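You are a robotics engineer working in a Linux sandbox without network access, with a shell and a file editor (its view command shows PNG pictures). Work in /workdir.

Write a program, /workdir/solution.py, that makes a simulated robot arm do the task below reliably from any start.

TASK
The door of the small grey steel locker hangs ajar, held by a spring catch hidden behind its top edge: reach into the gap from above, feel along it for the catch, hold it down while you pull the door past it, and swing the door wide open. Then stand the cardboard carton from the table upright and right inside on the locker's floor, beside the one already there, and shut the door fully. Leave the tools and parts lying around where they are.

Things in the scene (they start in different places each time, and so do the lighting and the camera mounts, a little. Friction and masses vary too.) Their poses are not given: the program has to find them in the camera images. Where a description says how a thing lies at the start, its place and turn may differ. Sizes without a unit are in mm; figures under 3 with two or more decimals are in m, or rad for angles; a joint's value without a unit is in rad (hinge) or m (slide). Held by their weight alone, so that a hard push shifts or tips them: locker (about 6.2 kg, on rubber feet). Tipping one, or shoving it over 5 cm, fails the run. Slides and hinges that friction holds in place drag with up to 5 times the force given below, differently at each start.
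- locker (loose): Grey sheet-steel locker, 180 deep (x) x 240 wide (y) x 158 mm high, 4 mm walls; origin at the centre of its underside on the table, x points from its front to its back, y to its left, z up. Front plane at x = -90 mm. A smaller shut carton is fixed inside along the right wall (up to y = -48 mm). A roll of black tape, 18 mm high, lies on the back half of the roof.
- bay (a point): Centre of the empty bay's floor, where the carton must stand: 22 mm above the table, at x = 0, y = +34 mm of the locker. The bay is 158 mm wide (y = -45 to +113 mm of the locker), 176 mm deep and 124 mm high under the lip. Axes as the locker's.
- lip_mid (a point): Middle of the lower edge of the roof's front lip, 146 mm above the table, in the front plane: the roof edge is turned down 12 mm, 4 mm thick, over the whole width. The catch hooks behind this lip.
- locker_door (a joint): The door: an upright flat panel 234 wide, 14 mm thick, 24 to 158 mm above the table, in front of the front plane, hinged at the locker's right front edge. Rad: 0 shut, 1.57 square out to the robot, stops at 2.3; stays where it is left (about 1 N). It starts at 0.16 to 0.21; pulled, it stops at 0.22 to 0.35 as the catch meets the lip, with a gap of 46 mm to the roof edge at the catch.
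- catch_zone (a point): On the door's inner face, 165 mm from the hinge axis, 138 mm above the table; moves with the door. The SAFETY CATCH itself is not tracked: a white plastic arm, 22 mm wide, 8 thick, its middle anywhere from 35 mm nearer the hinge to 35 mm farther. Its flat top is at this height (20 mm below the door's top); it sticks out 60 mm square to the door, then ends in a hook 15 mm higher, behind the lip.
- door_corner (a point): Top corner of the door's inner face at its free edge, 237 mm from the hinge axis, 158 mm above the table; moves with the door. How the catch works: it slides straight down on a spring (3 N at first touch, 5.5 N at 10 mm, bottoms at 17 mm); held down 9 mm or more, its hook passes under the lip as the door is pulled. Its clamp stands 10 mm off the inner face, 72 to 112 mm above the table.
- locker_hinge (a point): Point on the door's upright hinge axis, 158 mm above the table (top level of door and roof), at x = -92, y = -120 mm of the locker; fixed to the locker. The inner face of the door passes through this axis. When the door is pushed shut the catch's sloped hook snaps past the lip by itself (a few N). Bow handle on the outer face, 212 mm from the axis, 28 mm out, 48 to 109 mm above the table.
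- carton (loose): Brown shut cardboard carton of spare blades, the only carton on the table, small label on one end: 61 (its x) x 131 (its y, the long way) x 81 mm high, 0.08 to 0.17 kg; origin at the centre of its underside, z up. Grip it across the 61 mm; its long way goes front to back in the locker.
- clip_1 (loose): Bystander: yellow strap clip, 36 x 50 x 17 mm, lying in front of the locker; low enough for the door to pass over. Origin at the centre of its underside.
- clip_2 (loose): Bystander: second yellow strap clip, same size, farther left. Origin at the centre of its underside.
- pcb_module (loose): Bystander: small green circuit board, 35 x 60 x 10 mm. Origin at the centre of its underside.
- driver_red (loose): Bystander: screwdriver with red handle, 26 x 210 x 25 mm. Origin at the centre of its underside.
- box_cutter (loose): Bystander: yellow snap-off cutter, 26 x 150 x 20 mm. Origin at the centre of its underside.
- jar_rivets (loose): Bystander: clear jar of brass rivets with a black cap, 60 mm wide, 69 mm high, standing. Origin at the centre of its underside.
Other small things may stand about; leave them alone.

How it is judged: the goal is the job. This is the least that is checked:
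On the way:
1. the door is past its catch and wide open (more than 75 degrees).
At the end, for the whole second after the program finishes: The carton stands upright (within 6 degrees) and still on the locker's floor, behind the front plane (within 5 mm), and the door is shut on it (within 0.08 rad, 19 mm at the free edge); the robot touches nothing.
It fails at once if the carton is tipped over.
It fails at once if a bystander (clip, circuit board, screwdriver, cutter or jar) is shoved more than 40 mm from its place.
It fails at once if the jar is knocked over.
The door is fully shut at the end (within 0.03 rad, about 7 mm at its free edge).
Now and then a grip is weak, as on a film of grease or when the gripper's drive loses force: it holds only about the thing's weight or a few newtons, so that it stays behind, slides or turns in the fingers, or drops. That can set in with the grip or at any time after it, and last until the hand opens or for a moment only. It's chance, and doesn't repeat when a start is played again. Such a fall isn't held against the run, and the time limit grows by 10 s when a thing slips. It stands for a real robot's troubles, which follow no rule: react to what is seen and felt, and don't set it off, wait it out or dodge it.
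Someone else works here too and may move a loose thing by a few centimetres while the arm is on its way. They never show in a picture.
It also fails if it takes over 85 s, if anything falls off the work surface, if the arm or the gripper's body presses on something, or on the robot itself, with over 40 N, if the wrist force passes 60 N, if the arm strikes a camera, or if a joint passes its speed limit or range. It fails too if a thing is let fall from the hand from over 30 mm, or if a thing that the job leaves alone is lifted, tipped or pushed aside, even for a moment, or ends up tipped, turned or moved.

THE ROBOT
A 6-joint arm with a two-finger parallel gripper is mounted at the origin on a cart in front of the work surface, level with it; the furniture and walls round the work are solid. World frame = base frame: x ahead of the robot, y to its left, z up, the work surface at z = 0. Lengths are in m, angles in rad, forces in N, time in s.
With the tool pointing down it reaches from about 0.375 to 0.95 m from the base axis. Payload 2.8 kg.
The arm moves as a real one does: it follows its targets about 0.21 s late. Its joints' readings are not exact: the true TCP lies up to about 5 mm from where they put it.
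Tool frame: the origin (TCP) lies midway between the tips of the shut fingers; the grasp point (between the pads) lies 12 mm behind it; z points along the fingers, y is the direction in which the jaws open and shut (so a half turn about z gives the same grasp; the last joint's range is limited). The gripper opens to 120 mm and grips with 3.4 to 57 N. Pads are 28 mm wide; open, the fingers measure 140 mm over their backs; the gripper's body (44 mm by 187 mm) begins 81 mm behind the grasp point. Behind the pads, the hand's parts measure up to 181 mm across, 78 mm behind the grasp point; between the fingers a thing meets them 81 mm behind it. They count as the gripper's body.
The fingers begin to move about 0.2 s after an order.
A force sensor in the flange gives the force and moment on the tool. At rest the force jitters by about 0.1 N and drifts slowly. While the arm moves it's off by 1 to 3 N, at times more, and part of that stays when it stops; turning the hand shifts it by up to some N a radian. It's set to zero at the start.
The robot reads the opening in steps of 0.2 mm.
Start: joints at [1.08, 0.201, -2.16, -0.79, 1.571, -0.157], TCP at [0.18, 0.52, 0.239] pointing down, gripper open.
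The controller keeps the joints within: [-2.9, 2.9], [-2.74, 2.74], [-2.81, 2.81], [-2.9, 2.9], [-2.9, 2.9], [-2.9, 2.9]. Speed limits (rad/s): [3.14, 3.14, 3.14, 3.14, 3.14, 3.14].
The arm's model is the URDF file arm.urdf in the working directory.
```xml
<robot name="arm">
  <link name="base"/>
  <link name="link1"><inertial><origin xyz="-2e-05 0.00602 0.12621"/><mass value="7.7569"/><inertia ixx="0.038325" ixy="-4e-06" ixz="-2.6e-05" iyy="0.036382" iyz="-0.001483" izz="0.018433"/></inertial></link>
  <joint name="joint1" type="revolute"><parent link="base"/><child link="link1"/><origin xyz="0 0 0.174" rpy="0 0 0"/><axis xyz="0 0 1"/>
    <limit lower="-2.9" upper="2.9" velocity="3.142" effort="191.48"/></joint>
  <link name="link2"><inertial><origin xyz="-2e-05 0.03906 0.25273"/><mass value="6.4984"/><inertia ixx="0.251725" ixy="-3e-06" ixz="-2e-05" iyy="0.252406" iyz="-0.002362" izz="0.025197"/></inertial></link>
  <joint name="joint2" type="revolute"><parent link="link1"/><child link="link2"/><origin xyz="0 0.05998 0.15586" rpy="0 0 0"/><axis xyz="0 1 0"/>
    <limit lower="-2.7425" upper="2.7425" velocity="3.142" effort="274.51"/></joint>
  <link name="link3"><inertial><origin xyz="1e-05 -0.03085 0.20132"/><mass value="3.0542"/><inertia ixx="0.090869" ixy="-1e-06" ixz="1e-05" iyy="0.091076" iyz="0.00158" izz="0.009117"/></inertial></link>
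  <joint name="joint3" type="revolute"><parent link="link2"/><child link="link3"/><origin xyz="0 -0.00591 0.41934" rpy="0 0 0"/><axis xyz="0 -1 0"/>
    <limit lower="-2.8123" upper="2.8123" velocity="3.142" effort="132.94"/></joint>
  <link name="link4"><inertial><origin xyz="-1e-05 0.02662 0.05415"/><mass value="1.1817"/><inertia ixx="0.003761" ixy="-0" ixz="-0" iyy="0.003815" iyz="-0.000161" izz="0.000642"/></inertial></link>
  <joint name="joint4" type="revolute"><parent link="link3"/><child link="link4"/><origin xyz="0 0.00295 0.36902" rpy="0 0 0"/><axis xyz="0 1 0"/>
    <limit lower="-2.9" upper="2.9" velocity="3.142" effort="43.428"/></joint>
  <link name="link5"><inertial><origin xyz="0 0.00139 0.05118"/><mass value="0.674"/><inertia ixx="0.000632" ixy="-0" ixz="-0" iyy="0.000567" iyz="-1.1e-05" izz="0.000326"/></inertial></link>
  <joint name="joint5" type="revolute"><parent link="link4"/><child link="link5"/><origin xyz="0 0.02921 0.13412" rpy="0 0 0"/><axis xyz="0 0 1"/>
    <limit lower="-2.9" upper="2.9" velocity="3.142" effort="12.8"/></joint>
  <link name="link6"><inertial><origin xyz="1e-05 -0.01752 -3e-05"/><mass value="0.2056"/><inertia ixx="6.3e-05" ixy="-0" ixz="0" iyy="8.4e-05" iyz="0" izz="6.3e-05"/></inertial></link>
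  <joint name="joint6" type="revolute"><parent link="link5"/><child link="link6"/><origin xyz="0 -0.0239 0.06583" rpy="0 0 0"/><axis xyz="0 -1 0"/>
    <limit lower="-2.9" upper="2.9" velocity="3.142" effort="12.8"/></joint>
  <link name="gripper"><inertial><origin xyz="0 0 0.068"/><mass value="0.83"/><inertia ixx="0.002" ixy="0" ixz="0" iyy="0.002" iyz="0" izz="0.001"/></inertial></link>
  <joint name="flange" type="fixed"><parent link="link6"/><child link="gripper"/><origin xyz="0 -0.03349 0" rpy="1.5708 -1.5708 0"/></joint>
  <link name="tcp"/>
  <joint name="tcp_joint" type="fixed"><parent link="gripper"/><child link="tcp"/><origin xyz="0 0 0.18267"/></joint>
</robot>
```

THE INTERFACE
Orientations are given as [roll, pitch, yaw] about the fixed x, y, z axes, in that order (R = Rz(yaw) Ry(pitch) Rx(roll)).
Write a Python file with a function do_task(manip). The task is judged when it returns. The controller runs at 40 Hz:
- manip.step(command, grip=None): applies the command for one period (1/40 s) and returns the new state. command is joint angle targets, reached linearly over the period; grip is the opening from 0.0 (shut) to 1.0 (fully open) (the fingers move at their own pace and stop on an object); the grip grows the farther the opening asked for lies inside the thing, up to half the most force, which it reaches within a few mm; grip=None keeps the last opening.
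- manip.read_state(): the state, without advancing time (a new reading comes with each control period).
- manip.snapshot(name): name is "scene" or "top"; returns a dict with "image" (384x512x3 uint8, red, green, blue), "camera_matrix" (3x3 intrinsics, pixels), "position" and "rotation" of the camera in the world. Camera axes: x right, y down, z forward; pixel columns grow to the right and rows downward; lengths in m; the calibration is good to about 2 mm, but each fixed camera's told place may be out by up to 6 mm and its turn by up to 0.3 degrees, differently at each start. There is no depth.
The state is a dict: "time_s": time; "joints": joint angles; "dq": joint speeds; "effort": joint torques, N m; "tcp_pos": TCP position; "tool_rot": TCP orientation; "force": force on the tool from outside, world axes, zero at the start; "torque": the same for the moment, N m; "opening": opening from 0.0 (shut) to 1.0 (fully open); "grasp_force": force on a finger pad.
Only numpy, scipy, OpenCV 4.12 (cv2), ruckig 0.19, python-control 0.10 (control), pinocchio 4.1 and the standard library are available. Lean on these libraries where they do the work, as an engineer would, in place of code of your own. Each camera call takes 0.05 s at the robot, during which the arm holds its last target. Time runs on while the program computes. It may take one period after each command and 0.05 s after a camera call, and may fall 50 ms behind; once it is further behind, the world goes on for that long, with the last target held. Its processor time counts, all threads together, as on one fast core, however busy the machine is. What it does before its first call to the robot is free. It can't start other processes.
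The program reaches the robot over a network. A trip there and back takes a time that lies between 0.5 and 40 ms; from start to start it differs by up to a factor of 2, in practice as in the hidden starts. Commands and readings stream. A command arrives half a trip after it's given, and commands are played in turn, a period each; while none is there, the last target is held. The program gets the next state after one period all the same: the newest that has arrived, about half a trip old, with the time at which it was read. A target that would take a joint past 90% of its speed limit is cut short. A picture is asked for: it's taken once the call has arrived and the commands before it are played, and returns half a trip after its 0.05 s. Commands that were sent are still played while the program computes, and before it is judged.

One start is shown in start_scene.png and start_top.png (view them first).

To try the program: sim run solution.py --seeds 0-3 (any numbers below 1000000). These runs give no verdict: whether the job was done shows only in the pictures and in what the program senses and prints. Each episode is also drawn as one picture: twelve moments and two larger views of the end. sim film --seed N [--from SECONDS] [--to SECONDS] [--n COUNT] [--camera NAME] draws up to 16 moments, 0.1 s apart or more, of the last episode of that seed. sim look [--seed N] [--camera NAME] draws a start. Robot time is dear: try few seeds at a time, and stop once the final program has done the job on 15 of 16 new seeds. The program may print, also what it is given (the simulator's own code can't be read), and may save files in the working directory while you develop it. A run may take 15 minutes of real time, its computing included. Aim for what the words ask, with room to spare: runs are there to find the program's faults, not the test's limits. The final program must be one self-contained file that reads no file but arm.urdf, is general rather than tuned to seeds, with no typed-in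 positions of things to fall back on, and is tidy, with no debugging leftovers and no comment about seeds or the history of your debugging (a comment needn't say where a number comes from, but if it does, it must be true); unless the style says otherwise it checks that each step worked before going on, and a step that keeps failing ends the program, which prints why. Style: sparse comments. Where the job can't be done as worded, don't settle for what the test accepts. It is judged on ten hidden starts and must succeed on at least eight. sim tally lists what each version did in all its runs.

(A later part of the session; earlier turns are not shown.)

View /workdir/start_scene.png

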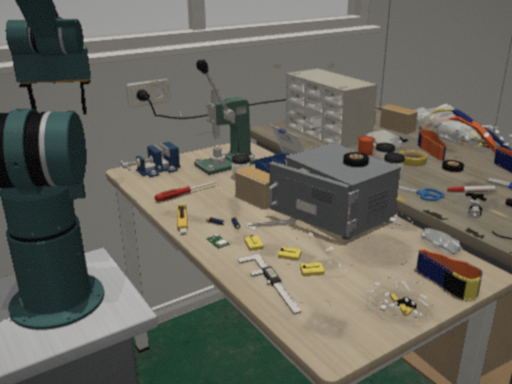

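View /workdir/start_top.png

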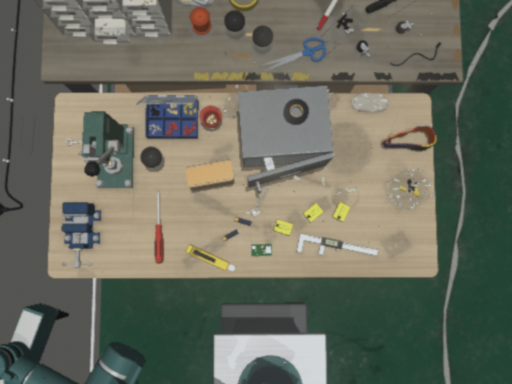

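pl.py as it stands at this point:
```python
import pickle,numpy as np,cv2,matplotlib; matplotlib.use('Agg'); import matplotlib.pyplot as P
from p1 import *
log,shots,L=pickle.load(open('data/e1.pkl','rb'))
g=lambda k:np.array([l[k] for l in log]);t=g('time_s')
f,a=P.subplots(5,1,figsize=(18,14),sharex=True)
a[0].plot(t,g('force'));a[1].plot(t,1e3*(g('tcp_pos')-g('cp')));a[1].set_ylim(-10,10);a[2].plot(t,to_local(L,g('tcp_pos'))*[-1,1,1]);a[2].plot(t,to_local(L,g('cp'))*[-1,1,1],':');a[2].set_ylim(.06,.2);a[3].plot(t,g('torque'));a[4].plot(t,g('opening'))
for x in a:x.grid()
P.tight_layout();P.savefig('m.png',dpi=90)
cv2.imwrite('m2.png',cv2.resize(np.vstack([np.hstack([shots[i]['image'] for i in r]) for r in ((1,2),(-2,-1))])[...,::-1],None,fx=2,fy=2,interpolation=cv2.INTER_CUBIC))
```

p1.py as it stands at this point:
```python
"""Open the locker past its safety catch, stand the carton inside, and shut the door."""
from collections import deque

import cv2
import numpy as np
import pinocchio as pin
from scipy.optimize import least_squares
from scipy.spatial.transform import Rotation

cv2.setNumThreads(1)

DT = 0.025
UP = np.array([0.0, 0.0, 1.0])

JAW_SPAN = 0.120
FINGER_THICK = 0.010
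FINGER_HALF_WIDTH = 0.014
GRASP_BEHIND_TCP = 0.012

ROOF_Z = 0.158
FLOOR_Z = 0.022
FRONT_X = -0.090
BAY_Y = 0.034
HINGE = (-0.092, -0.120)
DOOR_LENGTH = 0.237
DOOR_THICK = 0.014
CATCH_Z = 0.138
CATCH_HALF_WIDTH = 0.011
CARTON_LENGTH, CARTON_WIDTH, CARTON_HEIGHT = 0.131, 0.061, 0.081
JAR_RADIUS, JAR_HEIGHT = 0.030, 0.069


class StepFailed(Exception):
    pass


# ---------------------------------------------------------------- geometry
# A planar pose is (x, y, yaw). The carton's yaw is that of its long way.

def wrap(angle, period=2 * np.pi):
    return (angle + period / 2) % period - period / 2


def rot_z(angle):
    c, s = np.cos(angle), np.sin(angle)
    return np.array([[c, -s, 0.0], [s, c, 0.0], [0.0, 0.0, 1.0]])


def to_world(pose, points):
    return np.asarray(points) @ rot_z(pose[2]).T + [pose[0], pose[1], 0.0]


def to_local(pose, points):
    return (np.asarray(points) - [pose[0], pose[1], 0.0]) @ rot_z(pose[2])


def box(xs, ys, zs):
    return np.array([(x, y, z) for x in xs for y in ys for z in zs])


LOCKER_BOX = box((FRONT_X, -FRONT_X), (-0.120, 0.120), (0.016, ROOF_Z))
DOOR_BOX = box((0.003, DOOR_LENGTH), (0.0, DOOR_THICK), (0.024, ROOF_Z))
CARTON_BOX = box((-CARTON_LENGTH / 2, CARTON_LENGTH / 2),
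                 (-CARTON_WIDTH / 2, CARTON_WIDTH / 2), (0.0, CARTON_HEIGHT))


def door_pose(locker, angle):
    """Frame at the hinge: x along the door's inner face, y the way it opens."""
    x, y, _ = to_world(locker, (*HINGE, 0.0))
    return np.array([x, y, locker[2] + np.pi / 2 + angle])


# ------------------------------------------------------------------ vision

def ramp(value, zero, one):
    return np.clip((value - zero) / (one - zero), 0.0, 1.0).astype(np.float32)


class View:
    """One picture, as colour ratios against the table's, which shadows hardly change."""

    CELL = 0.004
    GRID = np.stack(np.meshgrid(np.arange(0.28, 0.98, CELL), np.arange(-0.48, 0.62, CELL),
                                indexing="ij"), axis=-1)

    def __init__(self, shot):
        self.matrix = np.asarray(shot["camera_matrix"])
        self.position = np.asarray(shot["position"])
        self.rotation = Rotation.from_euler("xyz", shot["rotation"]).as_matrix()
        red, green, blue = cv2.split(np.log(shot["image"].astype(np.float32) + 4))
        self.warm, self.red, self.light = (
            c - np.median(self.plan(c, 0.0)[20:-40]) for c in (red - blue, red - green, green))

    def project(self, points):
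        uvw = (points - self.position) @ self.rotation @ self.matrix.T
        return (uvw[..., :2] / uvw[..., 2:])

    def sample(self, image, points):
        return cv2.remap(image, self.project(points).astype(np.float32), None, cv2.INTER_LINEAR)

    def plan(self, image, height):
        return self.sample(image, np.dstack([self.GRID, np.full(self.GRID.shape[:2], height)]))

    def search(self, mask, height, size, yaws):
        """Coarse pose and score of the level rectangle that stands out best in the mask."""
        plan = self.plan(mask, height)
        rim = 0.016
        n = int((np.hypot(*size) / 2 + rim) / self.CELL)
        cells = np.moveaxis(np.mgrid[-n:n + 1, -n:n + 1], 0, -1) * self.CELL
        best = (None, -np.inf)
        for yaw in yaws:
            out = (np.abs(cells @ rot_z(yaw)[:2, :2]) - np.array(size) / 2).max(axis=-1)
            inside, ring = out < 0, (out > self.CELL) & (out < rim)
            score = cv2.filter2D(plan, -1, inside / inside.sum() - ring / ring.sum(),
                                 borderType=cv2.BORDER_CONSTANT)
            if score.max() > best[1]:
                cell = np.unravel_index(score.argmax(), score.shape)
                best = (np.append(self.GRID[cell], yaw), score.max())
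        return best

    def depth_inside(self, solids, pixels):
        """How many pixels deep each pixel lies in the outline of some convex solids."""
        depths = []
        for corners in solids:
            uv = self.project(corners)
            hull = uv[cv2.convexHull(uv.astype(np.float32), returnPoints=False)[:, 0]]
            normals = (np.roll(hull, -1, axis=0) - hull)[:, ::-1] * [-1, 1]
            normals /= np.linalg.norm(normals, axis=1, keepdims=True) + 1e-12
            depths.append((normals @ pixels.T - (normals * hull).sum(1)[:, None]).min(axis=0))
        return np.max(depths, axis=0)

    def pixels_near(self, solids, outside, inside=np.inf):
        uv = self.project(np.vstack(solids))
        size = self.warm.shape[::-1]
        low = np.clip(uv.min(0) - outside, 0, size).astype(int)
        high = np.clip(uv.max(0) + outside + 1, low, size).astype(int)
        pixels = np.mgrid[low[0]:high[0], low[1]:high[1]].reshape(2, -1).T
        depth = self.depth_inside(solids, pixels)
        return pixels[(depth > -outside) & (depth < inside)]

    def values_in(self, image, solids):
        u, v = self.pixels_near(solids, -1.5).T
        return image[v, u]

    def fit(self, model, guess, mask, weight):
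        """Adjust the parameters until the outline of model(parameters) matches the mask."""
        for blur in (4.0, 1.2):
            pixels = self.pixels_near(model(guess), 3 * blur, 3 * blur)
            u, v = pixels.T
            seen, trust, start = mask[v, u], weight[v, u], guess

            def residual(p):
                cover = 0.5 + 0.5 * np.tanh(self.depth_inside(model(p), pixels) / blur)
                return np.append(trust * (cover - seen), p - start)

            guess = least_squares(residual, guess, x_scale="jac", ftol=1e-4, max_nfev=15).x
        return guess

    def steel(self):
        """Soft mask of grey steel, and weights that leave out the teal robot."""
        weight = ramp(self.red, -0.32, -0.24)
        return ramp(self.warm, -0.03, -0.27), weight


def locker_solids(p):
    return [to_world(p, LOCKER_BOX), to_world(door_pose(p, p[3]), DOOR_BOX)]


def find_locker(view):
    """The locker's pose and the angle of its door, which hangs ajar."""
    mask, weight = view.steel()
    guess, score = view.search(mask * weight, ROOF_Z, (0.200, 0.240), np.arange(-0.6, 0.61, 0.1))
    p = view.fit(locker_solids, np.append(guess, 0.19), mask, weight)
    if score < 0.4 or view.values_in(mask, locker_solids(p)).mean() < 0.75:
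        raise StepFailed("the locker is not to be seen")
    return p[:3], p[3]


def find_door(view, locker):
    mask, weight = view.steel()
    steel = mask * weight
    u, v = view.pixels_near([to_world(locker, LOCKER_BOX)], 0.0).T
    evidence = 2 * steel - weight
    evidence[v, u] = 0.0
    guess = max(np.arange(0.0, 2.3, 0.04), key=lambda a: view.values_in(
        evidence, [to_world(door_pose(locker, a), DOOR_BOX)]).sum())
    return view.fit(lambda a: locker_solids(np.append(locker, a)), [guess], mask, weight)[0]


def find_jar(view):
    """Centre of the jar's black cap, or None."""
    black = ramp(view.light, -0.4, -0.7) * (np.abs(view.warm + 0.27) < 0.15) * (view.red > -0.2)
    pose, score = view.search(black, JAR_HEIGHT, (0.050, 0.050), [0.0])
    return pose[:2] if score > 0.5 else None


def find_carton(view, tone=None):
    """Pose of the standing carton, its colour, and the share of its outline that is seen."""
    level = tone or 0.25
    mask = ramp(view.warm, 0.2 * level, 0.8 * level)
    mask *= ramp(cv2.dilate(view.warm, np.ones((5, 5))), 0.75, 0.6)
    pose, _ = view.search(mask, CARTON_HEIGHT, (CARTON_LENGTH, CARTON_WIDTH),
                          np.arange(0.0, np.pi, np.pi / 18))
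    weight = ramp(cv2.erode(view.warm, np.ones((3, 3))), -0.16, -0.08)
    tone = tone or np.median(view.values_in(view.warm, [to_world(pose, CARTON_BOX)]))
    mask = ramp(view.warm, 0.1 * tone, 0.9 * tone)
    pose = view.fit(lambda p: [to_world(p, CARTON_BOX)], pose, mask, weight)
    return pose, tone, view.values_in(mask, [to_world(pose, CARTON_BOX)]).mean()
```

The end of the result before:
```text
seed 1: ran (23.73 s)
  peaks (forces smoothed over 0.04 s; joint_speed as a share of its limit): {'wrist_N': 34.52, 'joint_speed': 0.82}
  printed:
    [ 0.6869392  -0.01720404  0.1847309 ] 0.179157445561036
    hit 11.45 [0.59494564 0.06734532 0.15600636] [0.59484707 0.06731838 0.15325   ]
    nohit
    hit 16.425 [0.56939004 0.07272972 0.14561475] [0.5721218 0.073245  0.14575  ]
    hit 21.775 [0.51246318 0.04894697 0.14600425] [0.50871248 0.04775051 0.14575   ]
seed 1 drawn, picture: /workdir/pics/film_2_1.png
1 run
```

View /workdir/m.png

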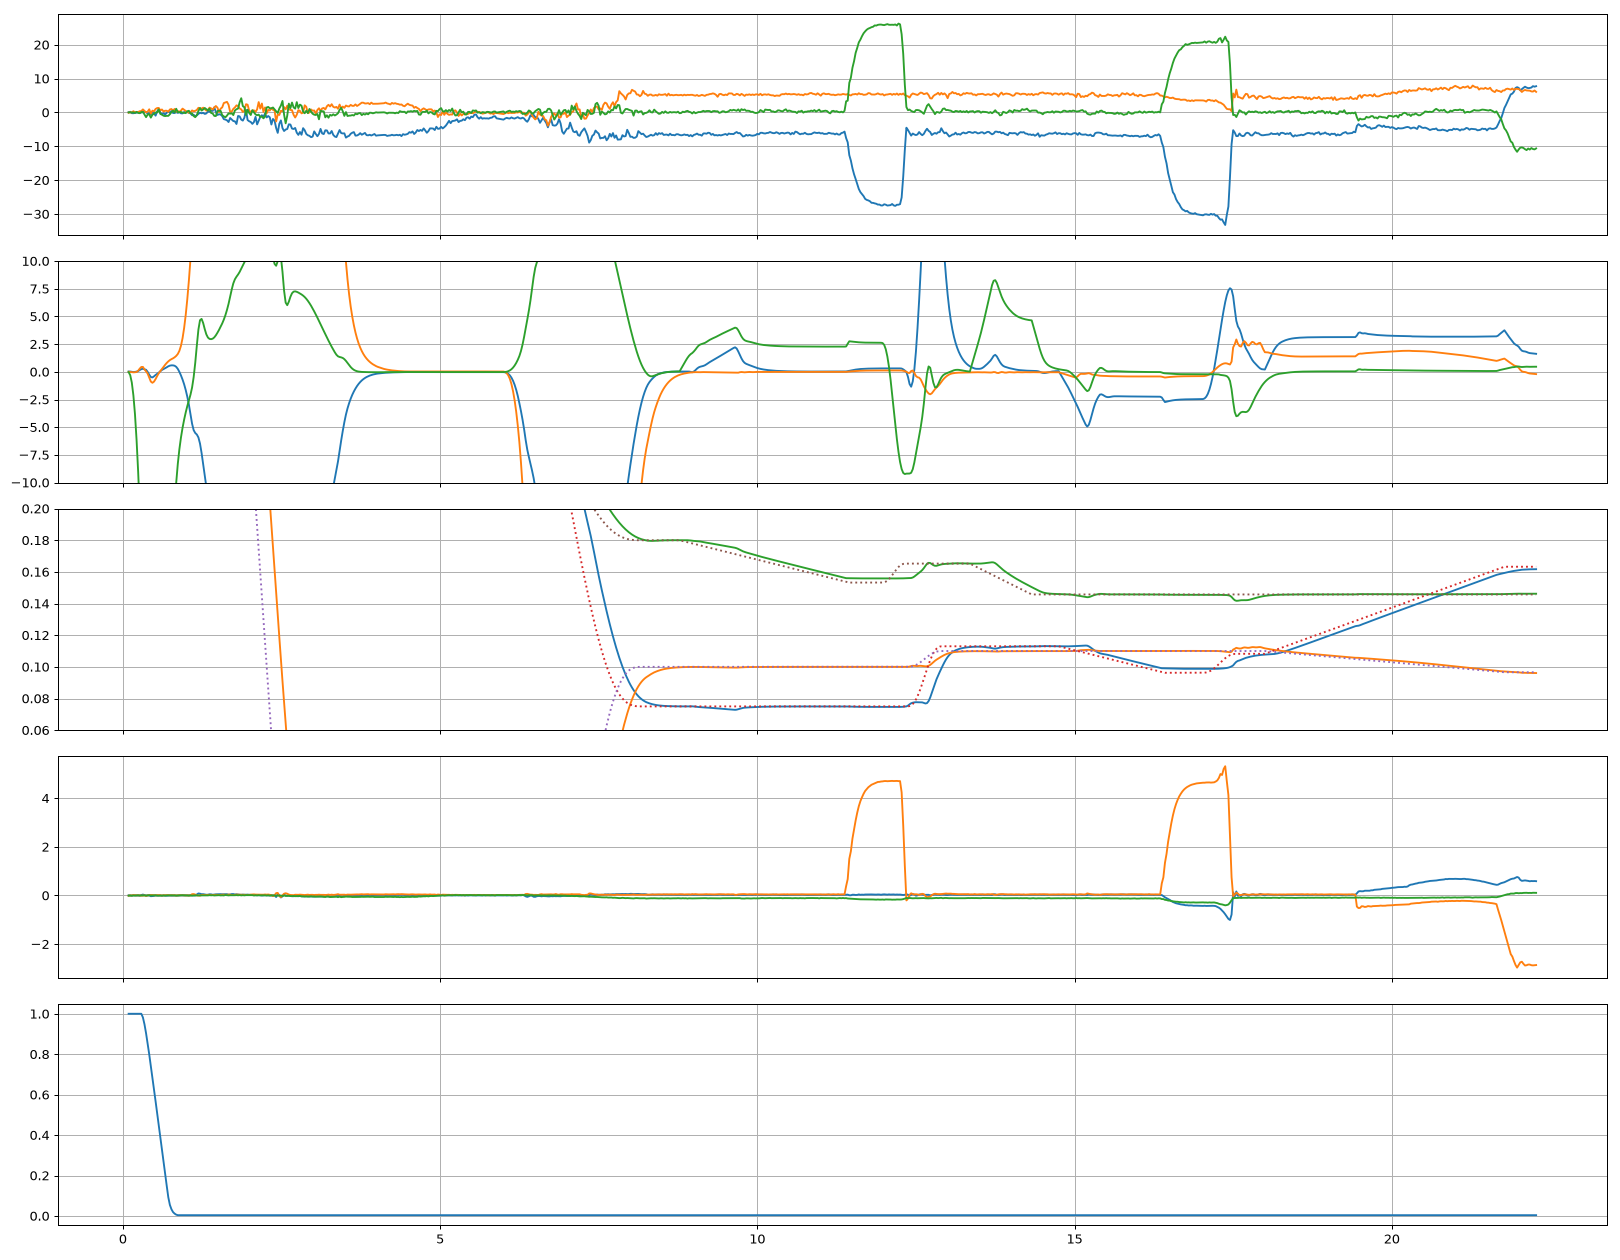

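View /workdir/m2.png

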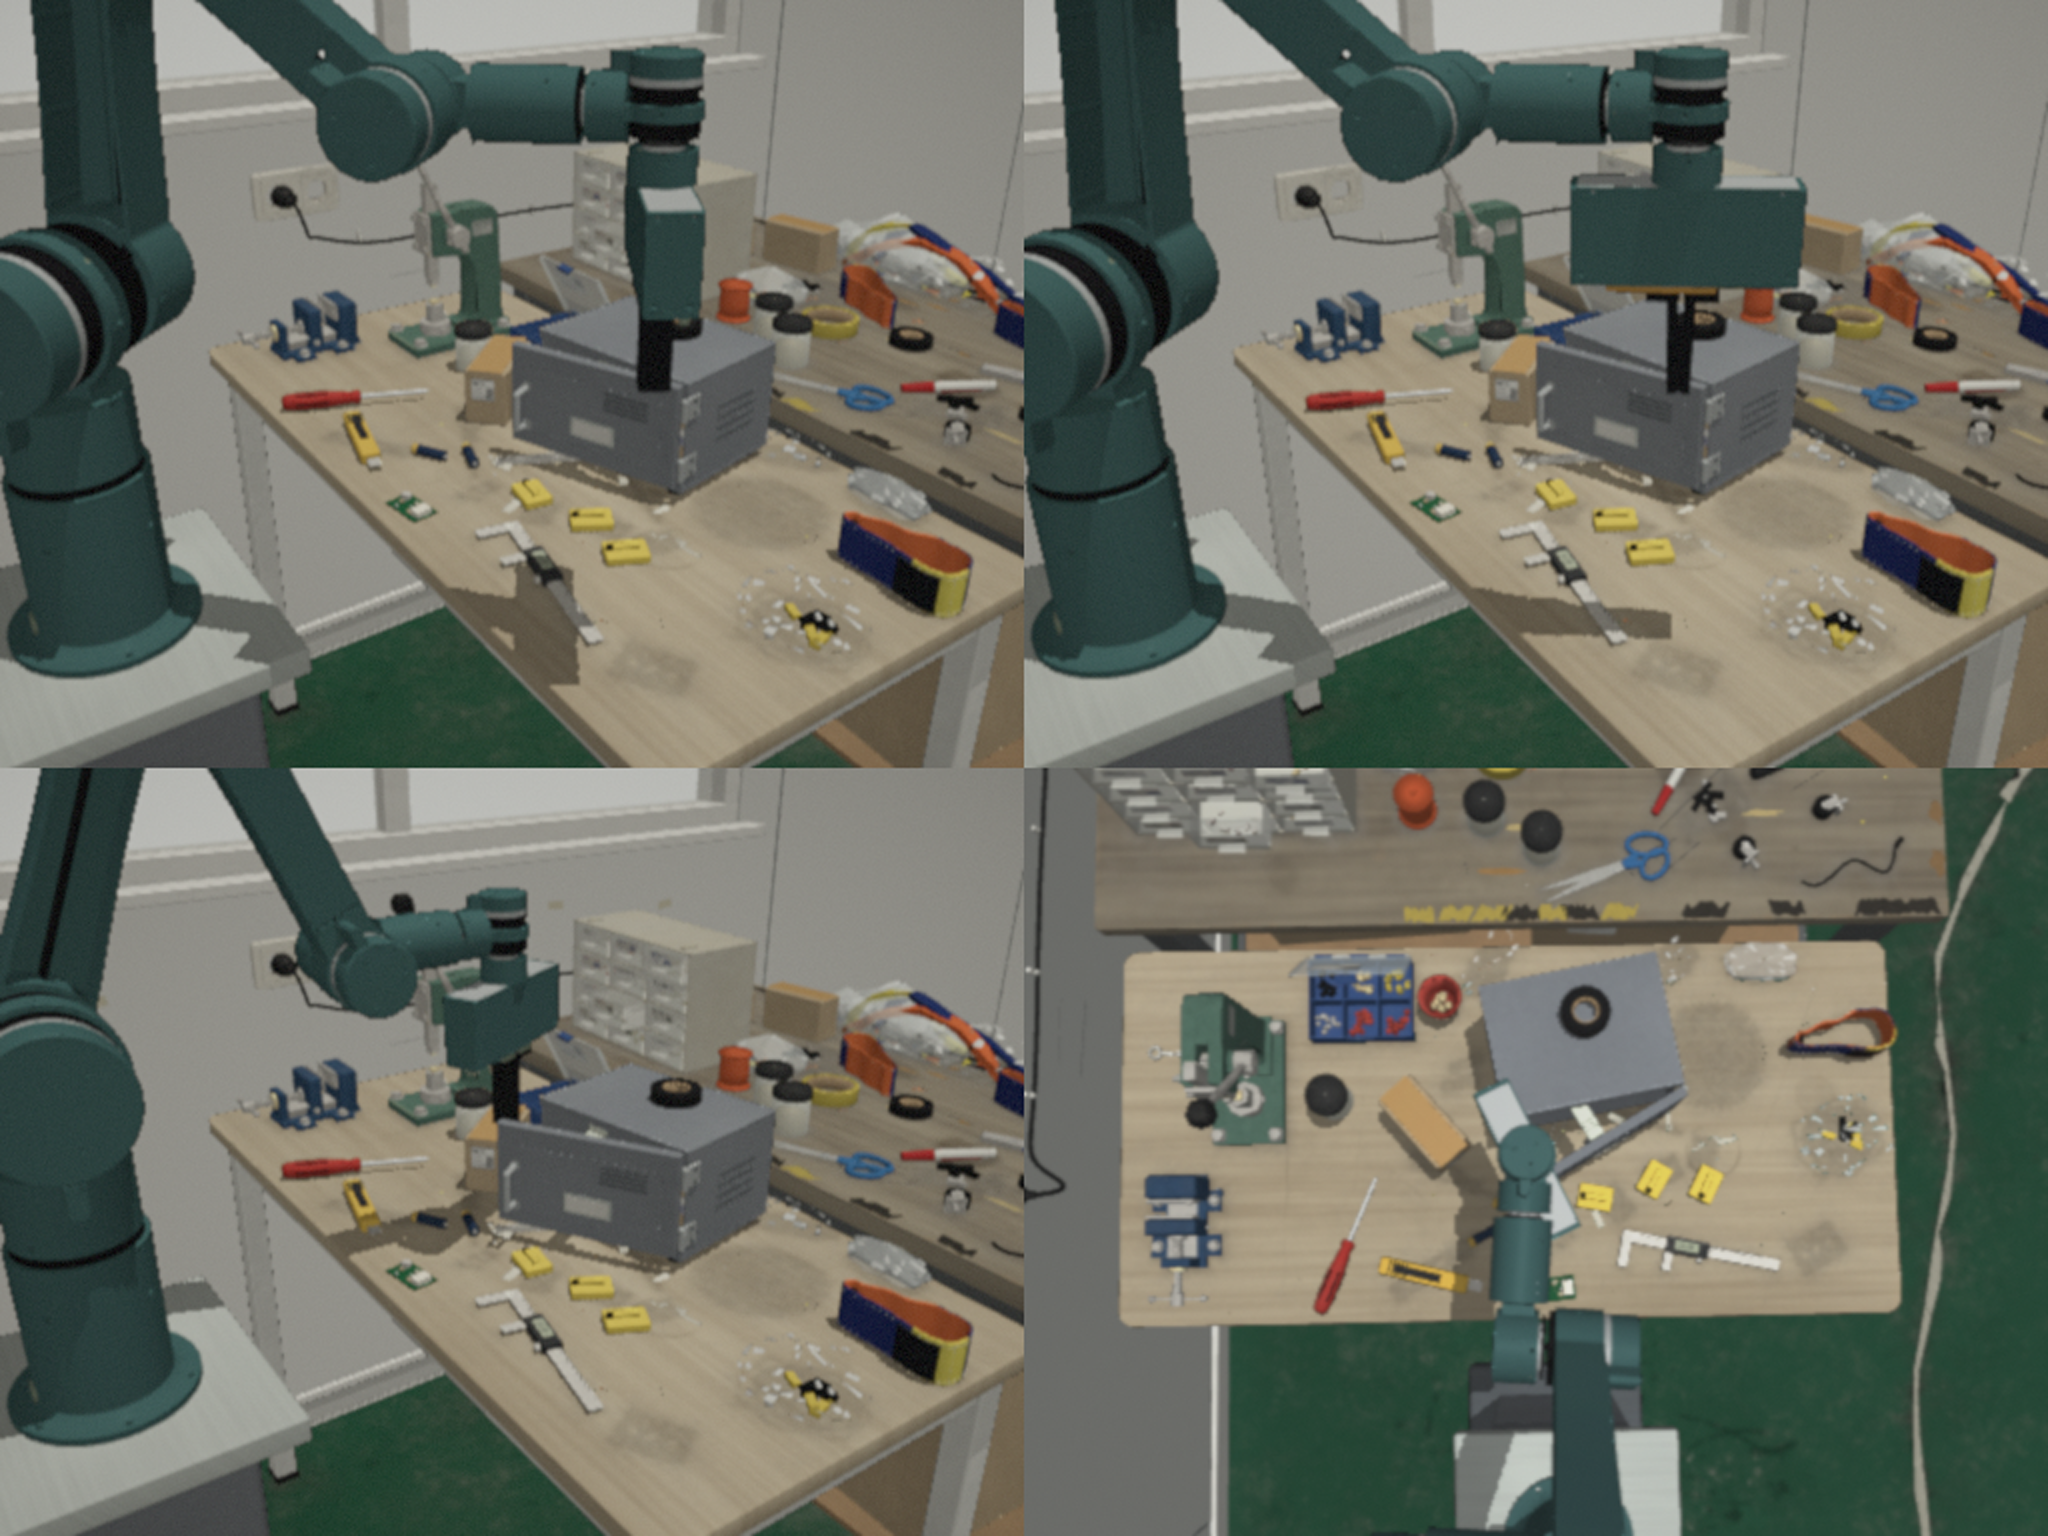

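```bash
cd /workdir; python3 - <<'E'
s=open('p1.py').read()
i=s.index('def find_jar'); j=s.index('def find_carton')
s=s[:i]+'''def find_obstacles(view, near):
    """Outline points of dark, bulky things such as the jar, taken to be as high as the jar."""
    mask = ((view.warm < -0.12) & (view.light < -0.2)).astype(np.float32)
    plan = (view.plan(mask, JAR_HEIGHT) > 0.5).astype(np.uint8)
    plan = cv2.morphologyEx(plan, cv2.MORPH_CLOSE, np.ones((3, 3)))
    plan = cv2.morphologyEx(plan, cv2.MORPH_OPEN,
                            cv2.getStructuringElement(cv2.MORPH_ELLIPSE, (9, 9)))
    points = view.GRID[plan > cv2.erode(plan, None)]
    points = points[np.linalg.norm(points - near[:2], axis=1) < 0.19]
    return np.column_stack([points, np.zeros(len(points))])


'''+s[j:]
s=s.replace('JAR_RADIUS, JAR_HEIGHT = 0.030, 0.069','''JAR_HEIGHT = 0.069

AJAR = 0.21
WIDE_OPEN = 1.8
GAP_Z = 0.145           # fingertips below the door's top but above the catch
CLEAR_Z = 0.190         # fingertips above door and roof
CARRY_LIFT = 0.032      # over the clutter and the locker's floor, yet low in case it drops
GRASP_TILT = 0.32       # the hand leans back so that it stays clear of the lip
PUSH_TILT = 0.46
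GRASP_TCP = np.array([-0.032, 0.0, 0.047])      # in the carton's frame
SET_DOWN_X = FRONT_X + 0.028''').replace('GRASP_BEHIND_TCP = 0.012\n','SENSOR_TO_TCP = 0.183\n')
open('p1.py','w').write(s)
E
cat > p2.py <<'E'


# ---------------------------------------------------------------- planning

def locker_outline(locker):
    corners = LOCKER_BOX[[0, 2, 6]]
    sides = [np.linspace(a, b, 20) for a, b in zip(corners, corners[1:])]
    return to_world(locker, np.vstack(sides))


def distance_to_rectangle(points, centre_x, half_size):
    out = np.abs(points[:, :2] - [centre_x, 0.0]) - half_size
    return (np.linalg.norm(np.maximum(out, 0), axis=1) + np.minimum(out.max(1), 0)).min()


def clearance(carton, opening, walls, obstacles):
    """Least distance of the fingers and of the hand's body, set on the carton, to other things."""
    walls = to_local(carton, walls)
    things = np.vstack([walls, to_local(carton, obstacles)])
    return min(distance_to_rectangle(things, GRASP_TCP[0] - 0.004, (0.018, opening / 2 + FINGER_THICK)),
               distance_to_rectangle(walls, GRASP_TCP[0] - 0.033, (0.028, 0.094)))


def plan_grasp(carton, walls, obstacles):
    """The carton's pose, turned to face away from the end to grip, and the jaw opening."""
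    bearing = np.arctan2(carton[1], carton[0])
    options = []
    for flip in (0.0, np.pi):
        turn = wrap(carton[2] + flip - bearing)
        pose = np.append(carton[:2], bearing + turn)
        for opening in (0.105, 0.095, 0.085, 0.076):
            room = min(clearance(pose, opening, walls, obstacles), (opening - CARTON_WIDTH) / 2)
            if abs(turn) < 2.6 and room > 0.002:
                options.append((min(room, 0.014) + 0.1 * room - 0.004 * abs(turn), pose, opening))
    if not options:
        raise StepFailed("there is no room for the hand round the carton")
    return max(options, key=lambda option: option[0])[1:]


def plan_carry(start, goal, walls, obstacles):
    """A short curve of carton poses that keeps carton and hand away from other things."""
    def curve(via):
        return lambda s: (1 - s) ** 2 * start + 2 * s * (1 - s) * via + s ** 2 * goal

    things = np.vstack([walls, obstacles])

    def cost(path):
        poses = path(np.linspace(0.0, 1.0, 16)[:, None])
        room = np.array([min(clearance(p, CARTON_WIDTH, walls, obstacles),
                             distance_to_rectangle(to_local(p, things), 0.0, CARTON_BOX[-1, :2]))
                         for p in poses[1:-1]])
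        length = np.linalg.norm(np.diff(poses, axis=0) * [1, 1, 0.03], axis=1).sum()
        return length + 0.2 * np.exp(-room / 0.007).sum()

    middle = np.append((start + goal)[:2] / 2, goal[2])
    across = to_local(middle, start)[1]
    return min((curve(np.append(to_world(middle, (x, y, 0.0))[:2], yaw))
                for x in (0.03, -0.01, -0.05, -0.09, -0.13) for y in (0.0, 0.8 * across)
                for yaw in np.linspace(start[2], goal[2], 3)), key=cost)


# --------------------------------------------------------------------- arm
# A hand pose is (x, y, z, yaw, tilt): tilt leans the fingertips forward from straight down.

def hand_pose(frame, point, turn=0.0, tilt=0.0):
    return np.append(to_world(frame, point), [frame[2] + turn, tilt])


def shifted(pose, shift):
    return pose + np.append(shift, [0.0, 0.0])


def at_height(pose, z):
    return shifted(pose, UP * (z - pose[2]))


def grasp_pose(carton, lift=0.0):
    return hand_pose(carton, GRASP_TCP + UP * lift, tilt=GRASP_TILT)


def hand_rotation(pose):
    return pin.rpy.rpyToMatrix(np.pi, -pose[4], pose[3])


class Arm:
    LAG_STEPS = 9

    def __init__(self, manip):
        self.model = pin.buildModelFromUrdf("arm.urdf")
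        self.data = self.model.createData()
        self.tcp_frame = self.model.getFrameId("tcp")
        self.manip = manip
        self.state = manip.read_state()
        self.joints = np.array(self.state["joints"])
        self.pose = np.append(self.tcp, [self.state["tool_rot"][2], 0.0])
        self.recent_poses = deque([self.pose], maxlen=self.LAG_STEPS)
        self.wrenches = deque([np.zeros(6)], maxlen=6)
        self.zero = np.zeros(6)
        self.jaws = JAW_SPAN

    @property
    def tcp(self):
        return np.array(self.state["tcp_pos"])

    @property
    def opening(self):
        return self.state["opening"] * JAW_SPAN

    def step(self, pose):
        rotation, joints = hand_rotation(pose), self.joints
        for _ in range(3):
            jacobian = pin.computeFrameJacobian(self.model, self.data, joints, self.tcp_frame,
                                                pin.LOCAL_WORLD_ALIGNED)
            now = pin.updateFramePlacement(self.model, self.data, self.tcp_frame)
            error = np.append(pose[:3] - now.translation, pin.log3(rotation @ now.rotation.T))
            joints = joints + np.linalg.solve(jacobian, error)
        if np.abs(error).max() > 1e-3 or any(np.abs(joints) > self.model.upperPositionLimit - 0.03):
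            raise StepFailed("the hand's target is out of reach")
        self.joints, self.pose = joints, pose
        self.recent_poses.append(pose)
        self.state = self.manip.step(joints, self.jaws / JAW_SPAN)
        self.wrenches.append(np.append(self.state["force"], self.state["torque"]))

    def wait(self, seconds):
        for _ in range(round(seconds / DT)):
            self.step(self.pose)

    def tare(self):
        self.zero = np.mean(self.wrenches, axis=0)

    def tip_force(self):
        """Force on the fingertips; across the fingers it is taken from the steadier moment."""
        wrench = np.mean(list(self.wrenches)[-2:], axis=0) - self.zero
        axis = hand_rotation(self.pose)[:, 2]
        return np.cross(wrench[3:], axis) / SENSOR_TO_TCP + axis * (wrench[:3] @ axis)

    def feels(self, limit, direction=None):
        """Stop condition: a force over the limit, from any side or against a direction."""
        if direction is None:
            return lambda: np.linalg.norm(self.tip_force()) > limit
        return lambda: -self.tip_force() @ direction > limit

    def play(self, poses, stop, settle):
        """Returns False if the stop condition ended the motion; the arm then stays where it is."""
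        for pose in poses + poses[-1:] * round(settle / DT):
            self.step(pose)
            if stop and stop():
                self.step(np.append(self.tcp, self.recent_poses[0][3:]))
                return False
        return True

    def follow(self, path, seconds, stop=None, settle=0.3):
        t = np.linspace(0.0, 1.0, int(seconds / DT) + 1)[1:]
        return self.play([path(s) for s in t ** 3 * (10 - 15 * t + 6 * t ** 2)], stop, settle)

    def move(self, goal, stop=None, settle=0.3, speed=0.28):
        start = self.pose
        change = goal - start
        distance = np.linalg.norm(change[:3])
        swing = np.arctan2(goal[1], goal[0]) - np.arctan2(start[1], start[0])
        seconds = max(0.25, distance / speed, 2.2 * np.sqrt(distance),
                      abs(change[3] - swing) / 1.1, abs(change[4]) / 0.5)
        return self.follow(lambda s: start + s * change, seconds, stop, settle)

    def touch(self, direction, reach, limit=3.0, speed=0.014):
        """Creep on until something resists. Returns the TCP there, or None."""
        poses = [shifted(self.pose, direction * d) for d in np.arange(0.0, reach, speed * DT)]
        return None if self.play(poses, self.feels(limit, direction), 0.3) else self.tcp

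    def set_jaws(self, opening):
        self.jaws = opening
        self.wait(0.35)
        for _ in range(20):
            before = self.opening
            self.wait(0.075)
            if abs(self.opening - before) < 0.0005:
                break
E
cat > p3.py <<'E'


# --------------------------------------------------------------------- job

def require(condition, reason):
    if not condition:
        raise StepFailed(reason)


class Job:
    def __init__(self, manip):
        self.manip = manip
        self.arm = Arm(manip)
        self.camera_shift = {"top": np.zeros(3), "scene": np.zeros(3)}
        self.locker, _ = find_locker(self.look("top"))
        self.inward, self.left, _ = rot_z(self.locker[2]).T
        self.table_z = 0.0      # as the arm reads it

    def look(self, camera):
        shot = self.manip.snapshot(camera)
        return View(dict(shot, position=shot["position"] + self.camera_shift[camera]))

    def at_locker(self, x, y, z, turn=-np.pi / 2, tilt=0.0):
        return hand_pose(self.locker, (x, y, z + self.table_z), turn, tilt)

    def inside_door(self, angle, radius, z, gap=0.0):
        """Shut fingers flat against the door's inner face."""
        return hand_pose(door_pose(self.locker, angle),
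                         (radius, -FINGER_THICK - gap, z + self.table_z), -np.pi)

    def outside_door(self, angle, radius, z, gap=0.0):
        return self.inside_door(angle, radius, z, -2 * FINGER_THICK - DOOR_THICK - gap)

    def at_carton(self, carton, lift=0.0):
        return grasp_pose(carton, lift + self.table_z)

    def touch_locker(self, direction, reach, what):
        self.arm.tare()
        contact = self.arm.touch(direction, reach)
        require(contact is not None, f"the locker's {what} was not felt")
        return to_local(self.locker, contact)

    def correct_camera(self, shift):
        self.camera_shift["top"] += shift
        self.locker[:2] += shift[:2]

    def enter_gap(self):
        """Touch side wall, roof and lip on the way in, which ties the camera to the arm."""
        arm = self.arm
        arm.jaws = 0.0
        beside = 0.120 + FINGER_HALF_WIDTH
        arm.move(self.at_locker(-0.060, beside + 0.021, 0.180), settle=0.2)
        arm.tare()
        require(arm.move(at_height(arm.pose, GAP_Z), arm.feels(7.0), speed=0.05),
                "something is in the way beside the locker")
        self.correct_camera(self.left * (self.touch_locker(-self.left, 0.045, "side")[1] - beside))

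        arm.move(self.at_locker(-0.060, beside + 0.006, GAP_Z), settle=0.0)
        arm.move(at_height(arm.pose, 0.172), settle=0.1)
        arm.move(self.at_locker(-0.070, 0.104, 0.170))
        self.table_z = self.touch_locker(-UP, 0.025, "roof")[2] - ROOF_Z

        for offset in (0.0, -0.008, 0.008, -0.015, 0.015):
            arm.move(at_height(arm.pose, self.table_z + 0.167), settle=0.1)
            arm.move(self.at_locker(FRONT_X - 0.021 + offset, 0.108, 0.164))
            arm.tare()
            if arm.touch(-UP, 0.164 - GAP_Z, limit=4.0, speed=0.02) is None:
                break
        else:
            raise StepFailed("the fingers did not get into the door's gap")
        lip = self.touch_locker(self.inward, 0.035, "lip")[0] + FINGER_THICK
        self.correct_camera(self.inward * (lip - FRONT_X))

    def feel_for_catch(self):
        """Slide along the gap from the free edge. Returns the catch's distance from the hinge."""
        arm = self.arm
        start = 0.232
        door = door_pose(self.locker, AJAR)
        arm.move(self.inside_door(AJAR, start, GAP_Z), arm.feels(10.0), speed=0.025, settle=0.2)
        arm.move(self.inside_door(AJAR, start, GAP_Z, 0.005), settle=0.1)
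        require(arm.move(self.inside_door(AJAR, start, CATCH_Z - 0.010, 0.005), arm.feels(8.0),
                         speed=0.04), "something is in the way in the door's gap")
        arm.tare()
        contact = arm.touch(-rot_z(door[2])[:, 0], 0.086, limit=4.0, speed=0.016)
        require(contact is not None, "the catch was not felt along the gap")
        return to_local(door, contact)[0] - FINGER_HALF_WIDTH - CATCH_HALF_WIDTH

    def pull_past_catch(self, radius, depth):
        """Hold the catch down and pull. Returns the door's angle, or None if it is still caught."""
        arm = self.arm
        beside = radius + FINGER_HALF_WIDTH + CATCH_HALF_WIDTH + 0.004
        slack, free = max(AJAR, np.arcsin(0.037 / radius)), np.arcsin(0.085 / radius)
        arm.move(self.inside_door(AJAR, beside, CATCH_Z - 0.008, 0.005), settle=0.0)
        arm.move(self.inside_door(AJAR, beside, GAP_Z, 0.003), settle=0.1)
        arm.move(self.inside_door(slack, radius, GAP_Z), arm.feels(15.0), speed=0.04, settle=0.1)
        arm.move(self.inside_door(slack, radius, GAP_Z, 0.003))
        arm.tare()
        z = CATCH_Z - depth
        arm.move(self.inside_door(slack, radius, z, 0.003), arm.feels(12.0), speed=0.025)
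        spring = arm.tip_force()[2]
        print(f"catch {radius * 1e3:.0f} mm from the hinge, pushing back with {spring:.1f} N")
        if spring > 2.0:
            if arm.follow(lambda s: self.inside_door(slack + s * (free - slack), radius, z, 0.003),
                          1.8, arm.feels(20.0), settle=0.1):
                return free
            arm.move(shifted(arm.pose, self.inward * 0.003))
        arm.move(at_height(arm.pose, self.table_z + GAP_Z))
        return None

    def open_door(self):
        arm = self.arm
        self.enter_gap()
        for depth in (0.013, 0.015, 0.016):
            radius = self.feel_for_catch()
            angle = self.pull_past_catch(radius, depth)
            if angle:
                break
        else:
            raise StepFailed("the door did not come past its catch")

        end_radius = min(radius, 0.165)
        arm.move(self.inside_door(angle, radius, GAP_Z - 0.002, 0.006), settle=0.0)
        arm.move(self.inside_door(angle, end_radius, GAP_Z - 0.002, 0.006), settle=0.0)
        arm.follow(lambda s: self.inside_door(angle + s * (WIDE_OPEN - angle), end_radius,
                                              GAP_Z - 0.002, 0.006 * (1 - s)),
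                   2.4, arm.feels(20.0), settle=0.2)
        arm.move(shifted(arm.pose, rot_z(arm.pose[3])[:, 1] * 0.006), settle=0.0)
        arm.move(at_height(arm.pose, CLEAR_Z))
        self.door_angle = find_door(self.look("top"), self.locker)
        print(f"door open at {np.degrees(self.door_angle):.0f} degrees")
        require(self.door_angle > 1.45, "the door did not swing wide open")

    def stow_carton(self):
        arm = self.arm
        view = self.look("top"); self.look("scene")
        carton, tone, seen = find_carton(view)
        walls, obstacles = locker_outline(self.locker), find_obstacles(view, carton)
        carton, arm.jaws = plan_grasp(carton, walls, obstacles)
        print(carton, tone, seen, arm.jaws)
        arm.move(at_height(self.at_carton(carton), CLEAR_Z), settle=0.0)
        arm.move(self.at_carton(carton, 0.055))
        print(find_carton(self.look("top"), tone)); self.look("scene")
        arm.tare()
        require(arm.move(self.at_carton(carton), arm.feels(6.0), speed=0.06), "blocked")
        arm.set_jaws(0.04)
        print(arm.opening, arm.state["grasp_force"])
        self.look("top"); self.look("scene")
        arm.move(self.at_carton(carton, CARRY_LIFT), speed=0.05)
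        self.look("top"); self.look("scene")
        goal = np.append(to_world(self.locker, (FRONT_X - CARTON_LENGTH / 2 - 0.014, BAY_Y, 0))[:2], self.locker[2])
        path = plan_carry(carton, goal, walls, obstacles)
        arm.follow(lambda s: self.at_carton(path(s), CARRY_LIFT), 2.6)
        self.look("top"); self.look("scene")
        arm.tare()
        goal = np.append(to_world(self.locker, (SET_DOWN_X, BAY_Y, 0))[:2], self.locker[2])
        require(arm.move(self.at_carton(goal, CARRY_LIFT), arm.feels(6.0), speed=0.07), "insert")
        arm.tare()
        print(arm.touch(-UP, 0.018, 2.5))
        arm.set_jaws(0.085)
        arm.move(shifted(arm.pose, -self.inward * 0.062))
        self.look("top"); self.look("scene")
        arm.jaws = 0.025
        arm.move(self.at_locker(SET_DOWN_X - CARTON_LENGTH / 2 - 0.026, BAY_Y, 0.042, 0.0, PUSH_TILT))
        arm.tare()
        back = arm.pose
        print(arm.move(self.at_locker(-CARTON_LENGTH / 2 - 0.0125, BAY_Y, 0.042, 0.0, PUSH_TILT), arm.feels(8.0), speed=0.05))
        arm.move(back, settle=0)
        arm.move(self.at_locker(-0.17, BAY_Y, CLEAR_Z, 0.0, 0.2), settle=0)

    def shut_door(self):
        arm = self.arm
        radius, z, nearly = 0.170, 0.135, 0.04
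        angle = self.door_angle
        arm.move(self.outside_door(angle, radius, CLEAR_Z, 0.02))
        self.look("top"); self.look("scene")
        arm.tare()
        require(arm.move(self.outside_door(angle, radius, z, 0.02), arm.feels(8.0), speed=0.07, settle=0.1), "blocked")
        require(arm.follow(lambda s: self.outside_door(angle + s * (nearly - angle), radius, z, 0.02 * (1 - s)), 4.0, arm.feels(25.0)), "close")
        c = arm.touch(self.inward, 0.015, 14.0, 0.008)
        print(to_local(self.locker, c))
        arm.move(shifted(arm.pose, -self.inward * 0.02), settle=0)
        arm.move(self.at_locker(-0.2, 0.2, CLEAR_Z))
        print(find_door(self.look("top"), self.locker), self.camera_shift, self.table_z); self.look("scene")


def do_task(manip):
    try:
        job = Job(manip)
        job.open_door()
        job.stow_carton()
        job.shut_door()
    except StepFailed as failure:
        print(f"stopped: {failure}")
E
cat > devtail.py <<'E'


_task = do_task
def do_task(manip):
    import pickle, os
    class W:
        def __init__(s): s.log=[]; s.shots=[]
        def step(s,q,g=None):
            st=manip.step(q,g); s.log.append(dict(st,cq=q,g=g)); return st
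        def read_state(s): return manip.read_state()
        def snapshot(s,n):
            d=manip.snapshot(n); s.shots.append(dict(d,name=n,state=manip.read_state())); return d
    w=W(); jobs=[]; init=Job.__init__
    def ni(s,m): jobs.append(s); init(s,m)
    Job.__init__=ni
    import builtins
    np.set_printoptions(precision=4,suppress=True)
    globals()['print']=lambda *a: builtins.print(f"[{manip.read_state()['time_s']:.1f}]",*a)
    try: _task(w)
    finally:
        Job.__init__=init
        k=0
        while True:
            try: f=open(f'data/r{k}.pkl','xb'); break
            except FileExistsError: k+=1
        j=jobs[0]; print('log',k,j.locker,j.camera_shift,round(j.table_z,4))
        pickle.dump(dict(log=w.log,shots=w.shots,locker=j.locker,shift=j.camera_shift,tz=j.table_z),f); f.close()
E
cat > mk.sh <<'E'
cat p1.py p2.py p3.py > solution.py; cat solution.py devtail.py > dev.py
E
cat > pl.py <<'E'
import sys,pickle,numpy as np,cv2,matplotlib; matplotlib.use('Agg'); import matplotlib.pyplot as P
from solution import *
d=pickle.load(open(f'data/r{sys.argv[1]}.pkl','rb'));log=d['log'];L=d['locker']
if len(sys.argv)>2: log=[l for l in log if float(sys.argv[2])<l['time_s']<float(sys.argv[3])]
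g=lambda k:np.array([l[k] for l in log]);t=g('time_s')
R=Rotation.from_euler('xyz',g('tool_rot'))
f,a=P.subplots(5,1,figsize=(20,14),sharex=True)
a[0].plot(t,g('force'));a[1].plot(t,R.inv().apply(g('torque')));a[2].plot(t,to_local(L,g('tcp_pos'))*[-1,1,1]-[0,0,d['tz']]);a[2].set_ylim(0,.3);a[3].plot(t,g('joints'));a[4].plot(t,g('opening')*120,t,g('grasp_force'))
if len(sys.argv)>4:a[1].set_ylim(-.5,.5)
for x in a:x.grid()
P.tight_layout();P.savefig('m.png',dpi=85)
E
sh mk.sh; sim run dev.py --seeds 0; python3 pl.py 0
```

View /workdir/m.png

```text
seed 0: ran (48.38 s, 0.26 s of it while the program computed)
  peaks (forces smoothed over 0.04 s; joint_speed as a share of its limit): {'wrist_N': 44.85, 'joint_speed': 0.6}
  printed:
    [17.0] catch 196 mm from the hinge, pushing back with 6.0 N
    [23.3] door open at 103 degrees
    [23.6] [0.5869 0.2325 1.0626] 0.3226348 0.9079591 0.105
    [26.4] (array([0.582 , 0.2294, 1.0021]), np.float32(0.3226348), np.float32(0.5376737))
    [28.2] 0.061006329113924056 28.1906243506819
    [35.4] [ 0.6197 -0.1104  0.0672]
    [39.4] True
    [47.0] stopped: close
    [47.0] log 0 [ 0.7052 -0.1613 -0.1898] {'top': array([-0.0057, -0.0007,  0.    ]), 'scene': array([0., 0., 0.])} -0.0021
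seed 0 drawn, picture: /workdir/pics/film_3_0.png
1 run
```

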